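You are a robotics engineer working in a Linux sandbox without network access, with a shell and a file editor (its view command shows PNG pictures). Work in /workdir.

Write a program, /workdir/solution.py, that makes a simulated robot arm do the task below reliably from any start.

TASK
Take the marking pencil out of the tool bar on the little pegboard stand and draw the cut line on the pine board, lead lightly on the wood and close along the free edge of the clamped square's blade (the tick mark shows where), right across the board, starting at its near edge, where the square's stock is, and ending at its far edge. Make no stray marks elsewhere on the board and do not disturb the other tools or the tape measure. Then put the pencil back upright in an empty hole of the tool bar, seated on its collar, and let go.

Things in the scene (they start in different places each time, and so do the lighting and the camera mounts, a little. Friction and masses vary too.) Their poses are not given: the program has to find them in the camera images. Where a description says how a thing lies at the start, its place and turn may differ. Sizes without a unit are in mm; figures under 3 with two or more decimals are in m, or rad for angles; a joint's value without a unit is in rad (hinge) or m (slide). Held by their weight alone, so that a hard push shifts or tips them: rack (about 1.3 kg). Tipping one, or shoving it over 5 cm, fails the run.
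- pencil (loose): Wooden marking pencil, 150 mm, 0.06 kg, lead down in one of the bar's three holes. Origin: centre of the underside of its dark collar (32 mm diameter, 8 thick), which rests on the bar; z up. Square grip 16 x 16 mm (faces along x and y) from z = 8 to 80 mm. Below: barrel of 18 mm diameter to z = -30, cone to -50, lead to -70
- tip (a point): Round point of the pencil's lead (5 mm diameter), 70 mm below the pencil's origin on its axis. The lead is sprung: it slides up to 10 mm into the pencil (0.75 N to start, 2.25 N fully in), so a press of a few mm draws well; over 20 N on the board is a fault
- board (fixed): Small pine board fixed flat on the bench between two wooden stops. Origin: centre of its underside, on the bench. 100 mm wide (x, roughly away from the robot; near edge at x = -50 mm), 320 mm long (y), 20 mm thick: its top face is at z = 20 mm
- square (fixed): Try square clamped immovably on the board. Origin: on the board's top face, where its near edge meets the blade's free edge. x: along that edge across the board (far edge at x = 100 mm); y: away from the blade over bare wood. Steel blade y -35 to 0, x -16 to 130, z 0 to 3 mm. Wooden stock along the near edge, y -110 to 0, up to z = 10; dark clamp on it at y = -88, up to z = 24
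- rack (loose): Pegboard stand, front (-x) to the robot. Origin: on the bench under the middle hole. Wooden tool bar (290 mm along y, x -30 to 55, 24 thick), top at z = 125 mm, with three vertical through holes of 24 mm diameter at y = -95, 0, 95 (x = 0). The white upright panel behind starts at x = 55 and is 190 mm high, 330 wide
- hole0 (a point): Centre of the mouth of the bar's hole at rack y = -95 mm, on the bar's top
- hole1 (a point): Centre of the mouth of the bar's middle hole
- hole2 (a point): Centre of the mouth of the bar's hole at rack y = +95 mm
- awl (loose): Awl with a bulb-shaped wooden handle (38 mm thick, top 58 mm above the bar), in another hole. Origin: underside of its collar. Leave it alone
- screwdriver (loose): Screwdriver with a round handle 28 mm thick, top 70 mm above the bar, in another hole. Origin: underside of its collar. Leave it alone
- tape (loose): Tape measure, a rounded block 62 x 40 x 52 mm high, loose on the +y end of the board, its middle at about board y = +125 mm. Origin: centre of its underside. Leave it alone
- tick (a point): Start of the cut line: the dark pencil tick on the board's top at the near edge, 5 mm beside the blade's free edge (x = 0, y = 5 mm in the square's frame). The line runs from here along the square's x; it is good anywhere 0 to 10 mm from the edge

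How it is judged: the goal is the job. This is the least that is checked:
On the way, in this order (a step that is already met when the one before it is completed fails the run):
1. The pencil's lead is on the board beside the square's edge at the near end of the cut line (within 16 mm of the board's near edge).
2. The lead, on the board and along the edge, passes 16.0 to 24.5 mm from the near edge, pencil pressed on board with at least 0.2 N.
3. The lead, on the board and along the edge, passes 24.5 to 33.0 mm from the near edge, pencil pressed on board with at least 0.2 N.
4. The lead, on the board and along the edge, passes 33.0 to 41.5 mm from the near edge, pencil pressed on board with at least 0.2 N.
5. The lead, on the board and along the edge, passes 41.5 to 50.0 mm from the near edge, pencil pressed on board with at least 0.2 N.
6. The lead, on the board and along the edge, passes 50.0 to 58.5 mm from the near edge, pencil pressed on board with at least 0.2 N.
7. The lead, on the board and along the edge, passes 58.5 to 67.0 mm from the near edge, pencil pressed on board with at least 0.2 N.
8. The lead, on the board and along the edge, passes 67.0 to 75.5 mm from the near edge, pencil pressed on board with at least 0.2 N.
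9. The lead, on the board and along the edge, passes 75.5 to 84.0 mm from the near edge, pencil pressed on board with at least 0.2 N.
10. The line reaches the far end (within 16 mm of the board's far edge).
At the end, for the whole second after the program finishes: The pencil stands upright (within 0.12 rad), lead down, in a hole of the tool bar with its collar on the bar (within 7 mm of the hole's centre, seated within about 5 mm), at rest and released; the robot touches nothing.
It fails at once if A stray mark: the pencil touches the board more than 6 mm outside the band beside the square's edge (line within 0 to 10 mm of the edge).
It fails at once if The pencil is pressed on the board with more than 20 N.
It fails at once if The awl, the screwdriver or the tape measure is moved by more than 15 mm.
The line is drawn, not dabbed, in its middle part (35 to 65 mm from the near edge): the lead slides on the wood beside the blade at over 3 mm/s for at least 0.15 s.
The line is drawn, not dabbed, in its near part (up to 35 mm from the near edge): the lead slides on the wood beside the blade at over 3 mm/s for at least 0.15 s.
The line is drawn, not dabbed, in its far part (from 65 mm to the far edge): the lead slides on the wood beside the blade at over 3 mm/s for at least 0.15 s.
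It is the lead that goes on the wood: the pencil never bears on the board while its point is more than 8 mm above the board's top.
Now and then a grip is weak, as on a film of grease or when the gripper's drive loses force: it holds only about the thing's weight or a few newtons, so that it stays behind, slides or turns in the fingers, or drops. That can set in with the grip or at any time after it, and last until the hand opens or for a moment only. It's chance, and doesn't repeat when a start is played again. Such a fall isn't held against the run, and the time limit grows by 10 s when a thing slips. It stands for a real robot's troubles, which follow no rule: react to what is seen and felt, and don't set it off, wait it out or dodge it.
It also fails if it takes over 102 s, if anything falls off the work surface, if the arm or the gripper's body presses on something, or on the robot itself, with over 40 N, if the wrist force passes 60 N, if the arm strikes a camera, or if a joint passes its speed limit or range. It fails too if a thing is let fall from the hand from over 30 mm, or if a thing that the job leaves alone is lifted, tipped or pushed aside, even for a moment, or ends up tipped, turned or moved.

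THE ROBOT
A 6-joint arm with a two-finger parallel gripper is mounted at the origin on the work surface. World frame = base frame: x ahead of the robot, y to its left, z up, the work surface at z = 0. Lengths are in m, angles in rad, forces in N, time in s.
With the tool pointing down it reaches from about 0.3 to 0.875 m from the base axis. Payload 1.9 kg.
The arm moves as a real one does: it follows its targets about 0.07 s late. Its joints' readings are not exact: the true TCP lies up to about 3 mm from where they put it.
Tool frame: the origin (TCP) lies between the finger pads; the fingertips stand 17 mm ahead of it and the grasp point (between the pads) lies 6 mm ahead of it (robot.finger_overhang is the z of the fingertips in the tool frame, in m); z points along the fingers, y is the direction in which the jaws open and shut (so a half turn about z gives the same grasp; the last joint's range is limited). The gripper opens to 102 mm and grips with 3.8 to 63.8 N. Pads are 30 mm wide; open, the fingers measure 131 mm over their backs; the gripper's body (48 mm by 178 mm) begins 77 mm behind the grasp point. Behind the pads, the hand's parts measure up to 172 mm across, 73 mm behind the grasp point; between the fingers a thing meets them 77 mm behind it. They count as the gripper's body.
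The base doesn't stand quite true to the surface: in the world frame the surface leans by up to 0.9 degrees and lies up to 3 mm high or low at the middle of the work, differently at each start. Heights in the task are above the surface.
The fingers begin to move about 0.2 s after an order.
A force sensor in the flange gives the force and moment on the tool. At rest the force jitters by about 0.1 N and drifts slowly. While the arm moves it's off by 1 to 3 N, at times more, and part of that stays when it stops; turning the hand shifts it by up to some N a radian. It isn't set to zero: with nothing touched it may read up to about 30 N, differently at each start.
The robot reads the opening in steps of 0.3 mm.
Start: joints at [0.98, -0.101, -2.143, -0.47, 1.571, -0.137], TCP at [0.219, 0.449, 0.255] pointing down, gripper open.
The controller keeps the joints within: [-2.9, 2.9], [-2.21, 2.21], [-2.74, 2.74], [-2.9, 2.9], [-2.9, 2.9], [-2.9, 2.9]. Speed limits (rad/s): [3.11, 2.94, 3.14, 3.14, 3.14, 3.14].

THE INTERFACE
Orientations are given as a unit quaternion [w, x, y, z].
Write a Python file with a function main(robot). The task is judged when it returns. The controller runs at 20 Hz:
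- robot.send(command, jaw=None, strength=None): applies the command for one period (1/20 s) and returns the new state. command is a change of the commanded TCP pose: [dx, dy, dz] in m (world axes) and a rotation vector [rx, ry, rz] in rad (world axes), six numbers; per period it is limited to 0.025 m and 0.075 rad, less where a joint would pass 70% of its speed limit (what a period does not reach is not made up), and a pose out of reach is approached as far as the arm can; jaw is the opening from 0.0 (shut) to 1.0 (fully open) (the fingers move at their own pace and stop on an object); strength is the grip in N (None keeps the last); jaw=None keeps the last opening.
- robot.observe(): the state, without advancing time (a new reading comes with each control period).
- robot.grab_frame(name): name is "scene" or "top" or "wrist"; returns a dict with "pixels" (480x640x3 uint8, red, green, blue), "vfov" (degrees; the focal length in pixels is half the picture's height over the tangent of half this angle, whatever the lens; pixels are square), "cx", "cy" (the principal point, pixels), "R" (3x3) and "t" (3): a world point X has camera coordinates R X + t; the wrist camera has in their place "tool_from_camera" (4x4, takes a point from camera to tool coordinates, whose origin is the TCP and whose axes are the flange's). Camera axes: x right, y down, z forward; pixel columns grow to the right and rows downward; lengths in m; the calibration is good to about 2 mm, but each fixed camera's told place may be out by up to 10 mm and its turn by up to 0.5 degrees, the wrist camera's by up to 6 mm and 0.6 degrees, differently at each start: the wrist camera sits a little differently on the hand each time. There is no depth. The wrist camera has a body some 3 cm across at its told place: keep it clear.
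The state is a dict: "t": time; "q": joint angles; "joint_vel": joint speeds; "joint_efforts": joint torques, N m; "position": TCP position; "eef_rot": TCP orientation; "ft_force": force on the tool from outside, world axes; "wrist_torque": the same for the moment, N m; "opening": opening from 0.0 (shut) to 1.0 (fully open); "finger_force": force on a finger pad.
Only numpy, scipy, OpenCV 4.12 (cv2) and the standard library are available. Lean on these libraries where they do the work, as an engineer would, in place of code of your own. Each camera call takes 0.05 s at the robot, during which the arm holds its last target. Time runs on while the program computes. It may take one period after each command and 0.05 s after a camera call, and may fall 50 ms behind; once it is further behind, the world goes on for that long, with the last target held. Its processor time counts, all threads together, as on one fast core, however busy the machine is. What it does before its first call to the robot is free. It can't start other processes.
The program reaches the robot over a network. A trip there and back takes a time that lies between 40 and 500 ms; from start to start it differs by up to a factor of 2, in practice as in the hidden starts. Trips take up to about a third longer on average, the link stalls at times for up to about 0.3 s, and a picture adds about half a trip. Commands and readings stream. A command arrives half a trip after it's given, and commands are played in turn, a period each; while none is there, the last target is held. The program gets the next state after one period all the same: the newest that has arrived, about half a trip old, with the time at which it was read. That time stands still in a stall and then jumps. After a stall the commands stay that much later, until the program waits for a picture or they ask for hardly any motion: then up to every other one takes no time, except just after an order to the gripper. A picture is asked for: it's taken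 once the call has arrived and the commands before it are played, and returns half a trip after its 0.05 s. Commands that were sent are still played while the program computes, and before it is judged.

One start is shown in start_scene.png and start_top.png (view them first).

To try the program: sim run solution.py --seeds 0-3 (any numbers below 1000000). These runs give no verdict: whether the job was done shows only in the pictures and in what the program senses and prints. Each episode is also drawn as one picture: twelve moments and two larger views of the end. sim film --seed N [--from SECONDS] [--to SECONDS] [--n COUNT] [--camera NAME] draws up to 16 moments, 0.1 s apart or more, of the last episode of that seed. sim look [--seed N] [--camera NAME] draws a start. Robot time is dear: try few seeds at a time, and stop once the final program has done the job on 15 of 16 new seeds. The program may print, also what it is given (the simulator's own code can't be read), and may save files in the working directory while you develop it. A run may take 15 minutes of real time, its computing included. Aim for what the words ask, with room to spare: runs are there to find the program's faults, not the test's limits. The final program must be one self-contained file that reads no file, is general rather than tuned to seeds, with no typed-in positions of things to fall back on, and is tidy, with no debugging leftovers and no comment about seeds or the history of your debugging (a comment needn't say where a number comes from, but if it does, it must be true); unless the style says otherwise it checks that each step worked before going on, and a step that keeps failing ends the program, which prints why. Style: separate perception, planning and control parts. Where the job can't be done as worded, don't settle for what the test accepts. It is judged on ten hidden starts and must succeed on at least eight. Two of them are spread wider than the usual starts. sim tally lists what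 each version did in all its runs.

View /workdir/start_scene.png

View /workdir/start_top.png

```bash
cd /workdir; ls -la; sim --help; sim run --help; sim look --help; sim film --help; nproc; python3 -V
```

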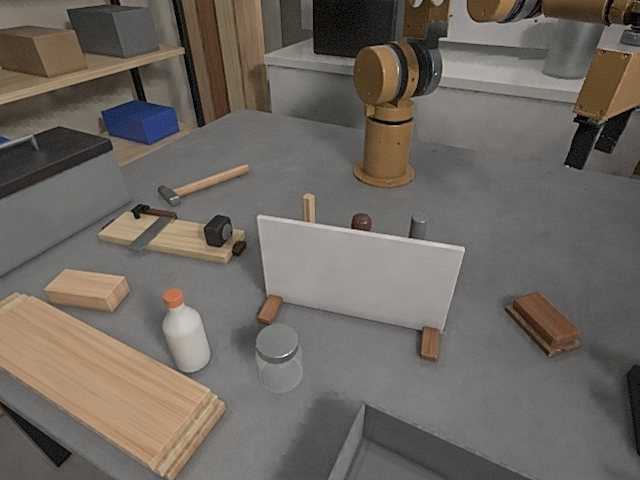

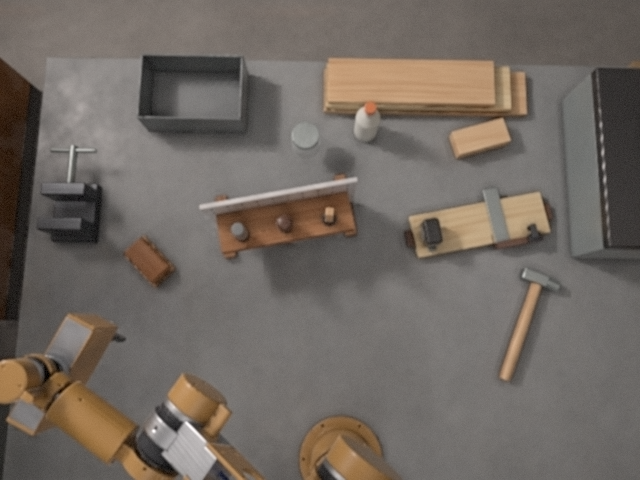

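```text
total 828
drwxr-xr-x  3 agent agent   4096 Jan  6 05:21 .
drwxr-xr-x 23 root  root    4096 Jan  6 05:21 ..
drwxr-xr-x  2 agent agent   4096 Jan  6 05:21 pics
-rw-r--r--  1 agent agent 437108 Jan  1  1970 start_scene.png
-rw-r--r--  1 agent agent 393857 Jan  1  1970 start_top.png
usage: sim [-h] {run,look,film,tally} ...

positional arguments:
  {run,look,film,tally}

options:
  -h, --help            show this help message and exit
usage: sim run [-h] [--seeds SEEDS] [--film] program

positional arguments:
  program

options:
  -h, --help     show this help message and exit
  --seeds SEEDS
  --film
usage: sim look [-h] [--seed SEED] [--camera CAMERA]

options:
  -h, --help       show this help message and exit
  --seed SEED
  --camera CAMERA
usage: sim film [-h] [--seed SEED] [--from START] [--to STOP] [--n N]
                [--camera CAMERA]

options:
  -h, --help       show this help message and exit
  --seed SEED
  --from START
  --to STOP
  --n N
  --camera CAMERA
4
Python 3.13.15
```

```bash
cd /workdir; for s in 1 2 3 4 5 6 7 8 9 10 11 12; do sim look --seed $s --camera top; done; sim look --seed 1 --camera wrist; sim look --seed 1; ls pics; python3 -c "import cv2,scipy,numpy;print(cv2.__version__,scipy.__version__,numpy.__version__)"; python3 -c "import matplotlib"; sim tally
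```

```text
picture: /workdir/pics/look_1.png
picture: /workdir/pics/look_2.png
picture: /workdir/pics/look_3.png
picture: /workdir/pics/look_4.png
picture: /workdir/pics/look_5.png
picture: /workdir/pics/look_6.png
picture: /workdir/pics/look_7.png
picture: /workdir/pics/look_8.png
picture: /workdir/pics/look_9.png
picture: /workdir/pics/look_10.png
picture: /workdir/pics/look_11.png
picture: /workdir/pics/look_12.png
picture: /workdir/pics/look_13.png
picture: /workdir/pics/look_14.png
look_1.png
look_10.png
look_11.png
look_12.png
look_13.png
look_14.png
look_2.png
look_3.png
look_4.png
look_5.png
look_6.png
look_7.png
look_8.png
look_9.png
4.12.0 1.16.1 2.3.5
no runs yet
Traceback (most recent call last):
  File "<string>", line 1, in <module>
    import matplotlib
ModuleNotFoundError: No module named 'matplotlib'
```

```bash
cd /workdir; python3 -c "
import cv2,numpy as np
im=[cv2.imread(f'pics/look_{i}.png') for i in range(1,15)]
print([i.shape for i in im])
cv2.imwrite('m1.png',np.vstack([np.hstack(im[0:3]),np.hstack(im[3:6])]))
cv2.imwrite('m2.png',np.vstack([np.hstack(im[6:9]),np.hstack(im[9:12])]))
"
```

View /workdir/m1.png

View /workdir/m2.png

View /workdir/pics/look_13.png

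```text
[(480, 640, 3), (480, 640, 3), (480, 640, 3), (480, 640, 3), (480, 640, 3), (480, 640, 3), (480, 640, 3), (480, 640, 3), (480, 640, 3), (480, 640, 3), (480, 640, 3), (480, 640, 3), (480, 640, 3), (480, 640, 3)]
```

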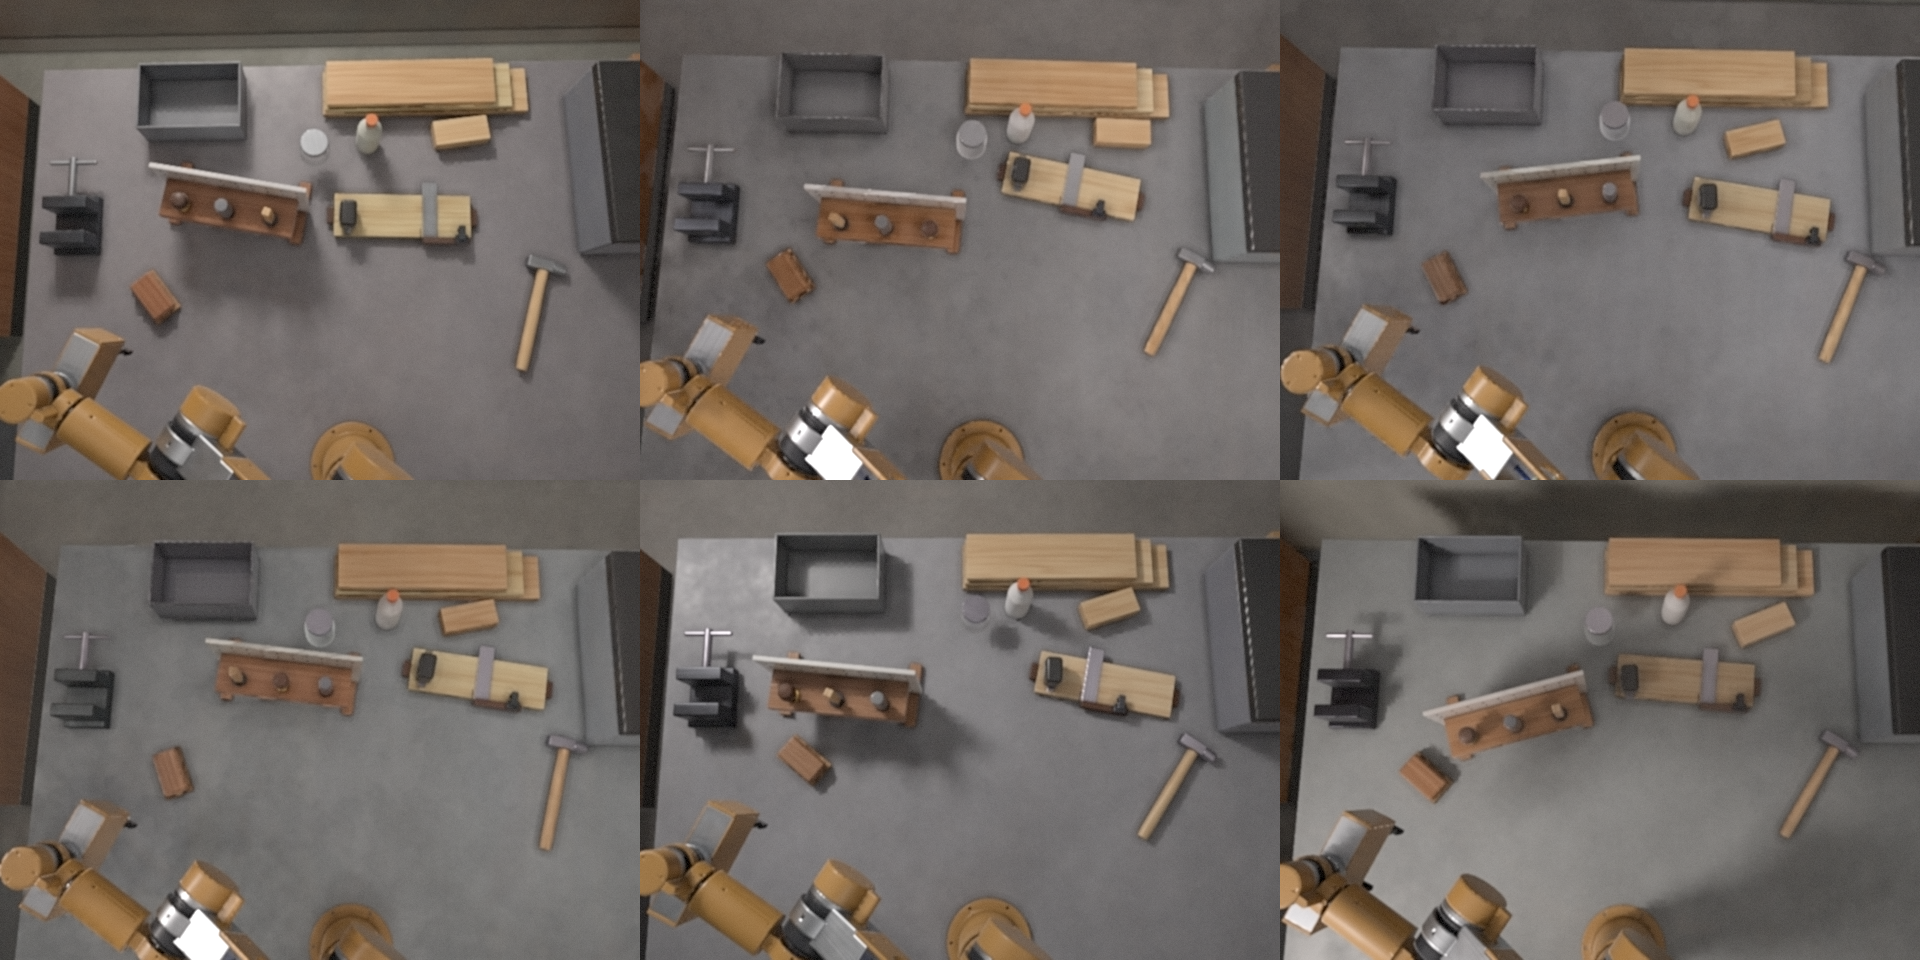

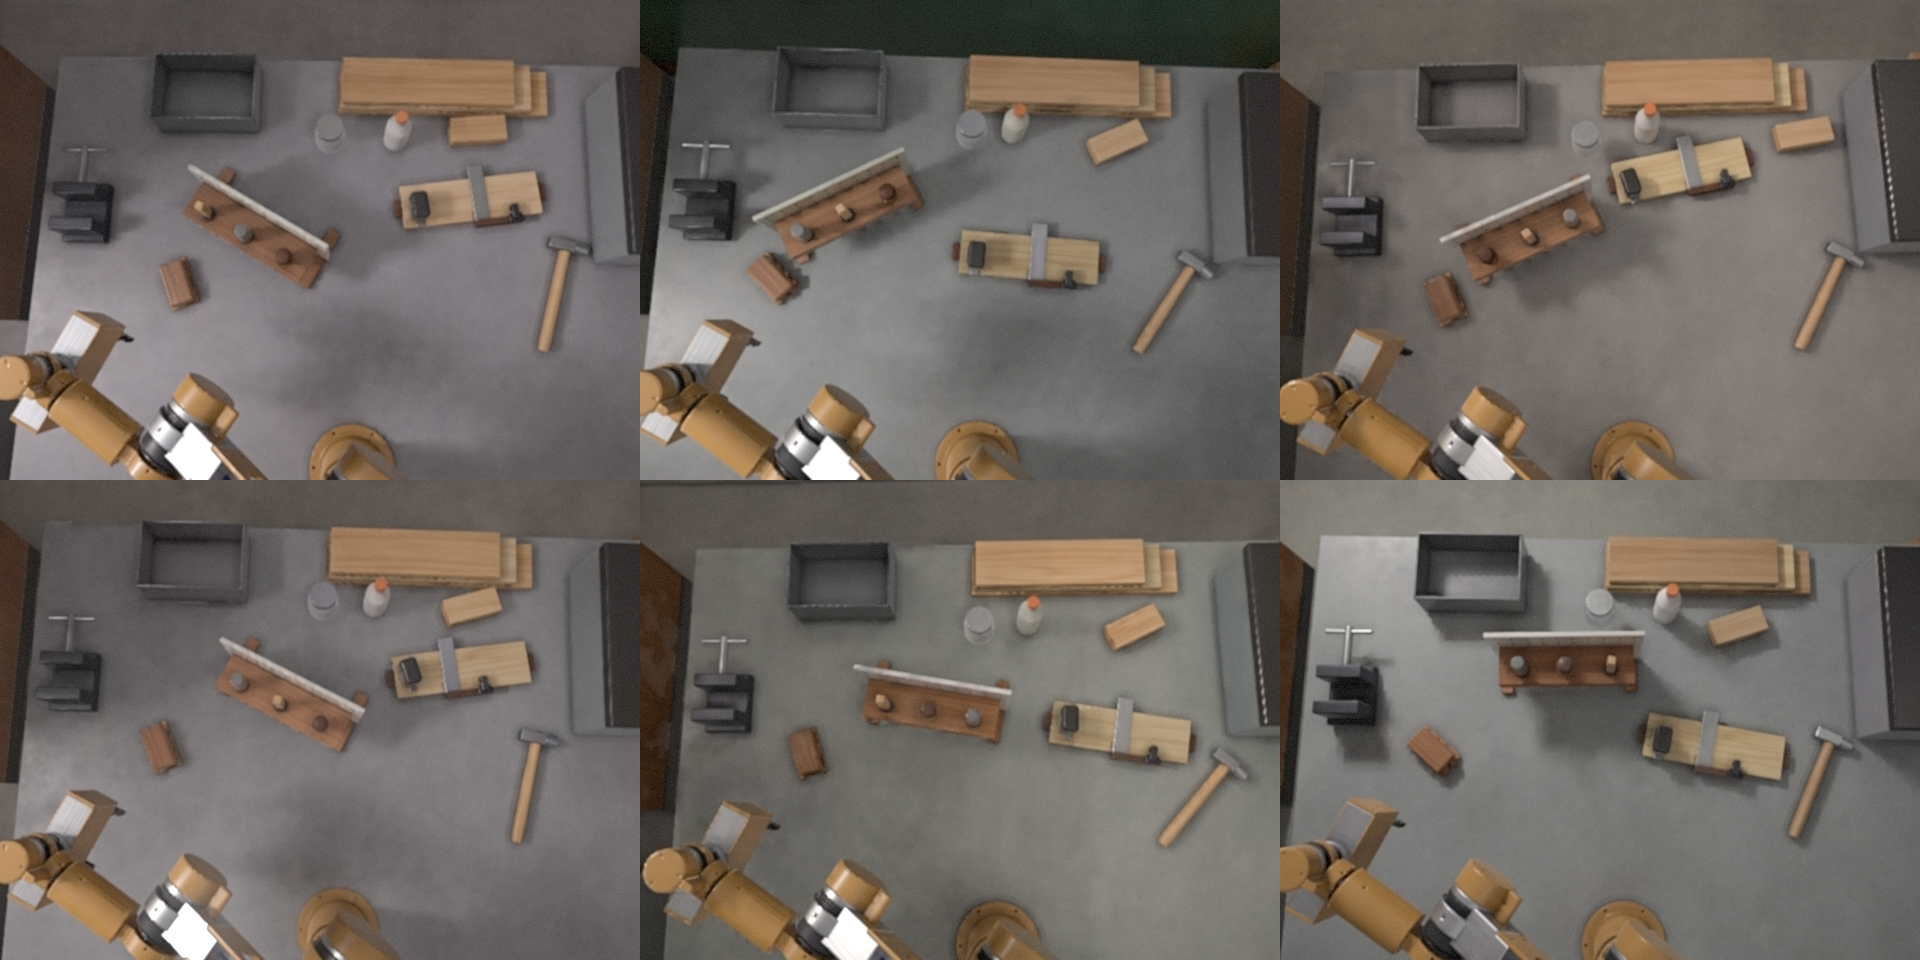

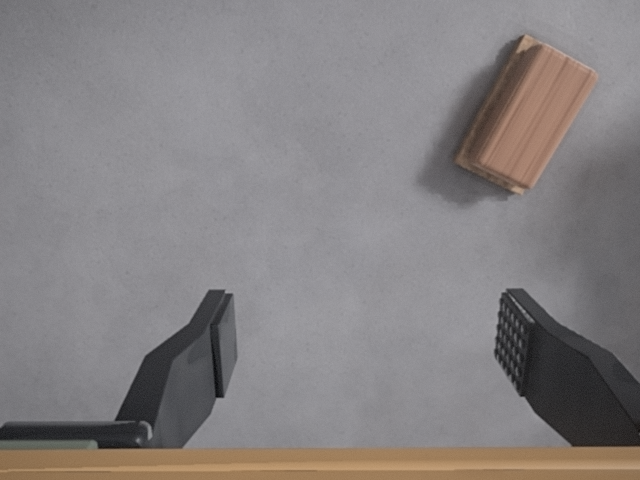

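```bash
cd /workdir; mkdir -p data; cat > probe.py <<'E'
import numpy as np, pickle, time, os
def main(robot):
    s=robot.observe(); print(s); print([a for a in dir(robot) if not a.startswith('_')], robot.finger_overhang)
    out={}
    for n in ('top','scene','wrist'):
        f=robot.grab_frame(n); out[n]=f
        print(n,{k:v for k,v in f.items() if k!='pixels'}, robot.observe()['t'])
    out['s']=s
    pickle.dump(out,open('data/probe_%d.pkl'%time.time_ns(),'wb'))
E
sim run probe.py --seeds 1-2; ls data
```

```text
seed 1: ran (2.15 s)
  peaks (forces smoothed over 0.04 s; joint_speed as a share of its limit): {'wrist_N': 0.03, 'joint_speed': 0.0}
  printed:
    {'t': 0.0, 'q': array([ 0.98000619, -0.10090328, -2.1426311 , -0.46976878,  1.57080439,
           -0.13699902]), 'joint_vel': array([-0.0003472 ,  0.0003964 , -0.00094653,  0.00087159,  0.00149558,
            0.00103891]), 'joint_efforts': array([-2.13639399e-01, -1.55082878e+01,  2.12098664e+01, -4.53118371e+00,
           -6.80215178e-03,  4.80411440e-03]), 'position': array([0.21907085, 0.44925046, 0.25511016]), 'eef_rot': array([ 2.34172801e-04,  8.48049414e-01,  5.29916836e-01, -5.32122246e-04]), 'ft_force': array([ 1.10480486, -8.65530873, -3.71720213]), 'wrist_torque': array([-0.08379143,  0.04028515, -0.11031179]), 'finger_force': 0.0, 'opening': 1.0012161632012555}
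    ['Unreachable', 'finger_overhang', 'grab_frame', 'observe', 'send'] 0.017
    top {'vfov': 48.408830988190154, 'cx': 329.3535340093257, 'cy': 239.85970398329488, 'R': array([[-0.01985381, -0.99978706, -0.00562733],
           [-0.98786535,  0.02048362, -0.15395606],
           [ 0.15403854,  0.00250243, -0.98806167]]), 't': array([0.06458803, 0.49182065, 1.18509662])} 0.2083
    scene {'vfov': 63.60855474754356, 'cx': 323.13662686026413, 'cy': 237.0919097286186, 'R': array([[-0.41587803,  0.90932536,  0.01314747],
           [ 0.53842625,  0.25784748, -0.80225423],
           [-0.73290016, -0.32656096, -0.59683774]]), 't': array([ 0.14520856, -0.20768542,  1.17852837])} 0.4917
    wrist {'vfov': 53.403014364361, 'cx': 326.68777448029033, 'cy': 236.68771980895363, 'tool_from_camera': array([[ 9.58817757e-05, -9.56812736e-01, -2.90704970e-01,
             8.49594826e-02],
           [ 9.99999995e-01,  9.45222704e-05,  1.87188517e-05,
            -1.97589138e-02],
           [ 9.56765807e-06, -2.90704970e-01,  9.56812740e-01,
            -1.53852516e-01],
           [ 0.00000000e+00,  0.00000000e+00,  0.00000000e+00,
             1.00000000e+00]])} 0.775
seed 2: ran (2.12 s)
  peaks (forces smoothed over 0.04 s; joint_speed as a share of its limit): {'wrist_N': 0.02, 'joint_speed': 0.0}
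  printed:
    {'t': 0.0, 'q': array([ 0.98000238, -0.10128113, -2.14262954, -0.46979198,  1.57080005,
           -0.13699774]), 'joint_vel': array([-0.00047869, -0.00055828,  0.00167117,  0.00066072,  0.00090647,
           -0.00115999]), 'joint_efforts': array([ 2.14667900e-02, -1.89421920e+01,  2.10572267e+01, -4.49941090e+00,
           -5.27915031e-03, -3.75793196e-03]), 'position': array([0.21908329, 0.44926387, 0.25530297]), 'eef_rot': array([ 1.53795743e-04,  8.48050844e-01,  5.29914731e-01, -3.47550585e-04]), 'ft_force': array([ -0.36513793,  -2.9243749 , -12.45107159]), 'wrist_torque': array([ 0.1255868 ,  0.15893931, -0.04027616]), 'finger_force': 0.0, 'opening': 1.0012161632012555}
    ['Unreachable', 'finger_overhang', 'grab_frame', 'observe', 'send'] 0.017
    top {'vfov': 48.408830988190154, 'cx': 329.3535340093257, 'cy': 239.85970398329488, 'R': array([[ 0.01373385, -0.99977856,  0.01594429],
           [-0.98602994, -0.01618881, -0.16577964],
           [ 0.16600104, -0.01344476, -0.98603392]]), 't': array([0.0283691 , 0.50521721, 1.1869759 ])} 0.2
    scene {'vfov': 63.60855474754356, 'cx': 323.13662686026413, 'cy': 237.0919097286186, 'R': array([[-0.46244413,  0.88661136, -0.00810714],
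           [ 0.54917974,  0.27924207, -0.78767092],
           [-0.69609413, -0.36870607, -0.61604285]]), 't': array([ 0.19388675, -0.21499041,  1.1974627 ])} 0.475
    wrist {'vfov': 53.403014364361, 'cx': 326.68777448029033, 'cy': 236.68771980895363, 'tool_from_camera': array([[ 9.58817757e-05, -9.56812736e-01, -2.90704970e-01,
             8.49534103e-02],
           [ 9.99999995e-01,  9.45222704e-05,  1.87188517e-05,
            -1.97592655e-02],
           [ 9.56765807e-06, -2.90704970e-01,  9.56812740e-01,
            -1.53858642e-01],
           [ 0.00000000e+00,  0.00000000e+00,  0.00000000e+00,
             1.00000000e+00]])} 0.7417
2 run
probe_1799212954686238072.pkl
probe_1799212954847105477.pkl
```

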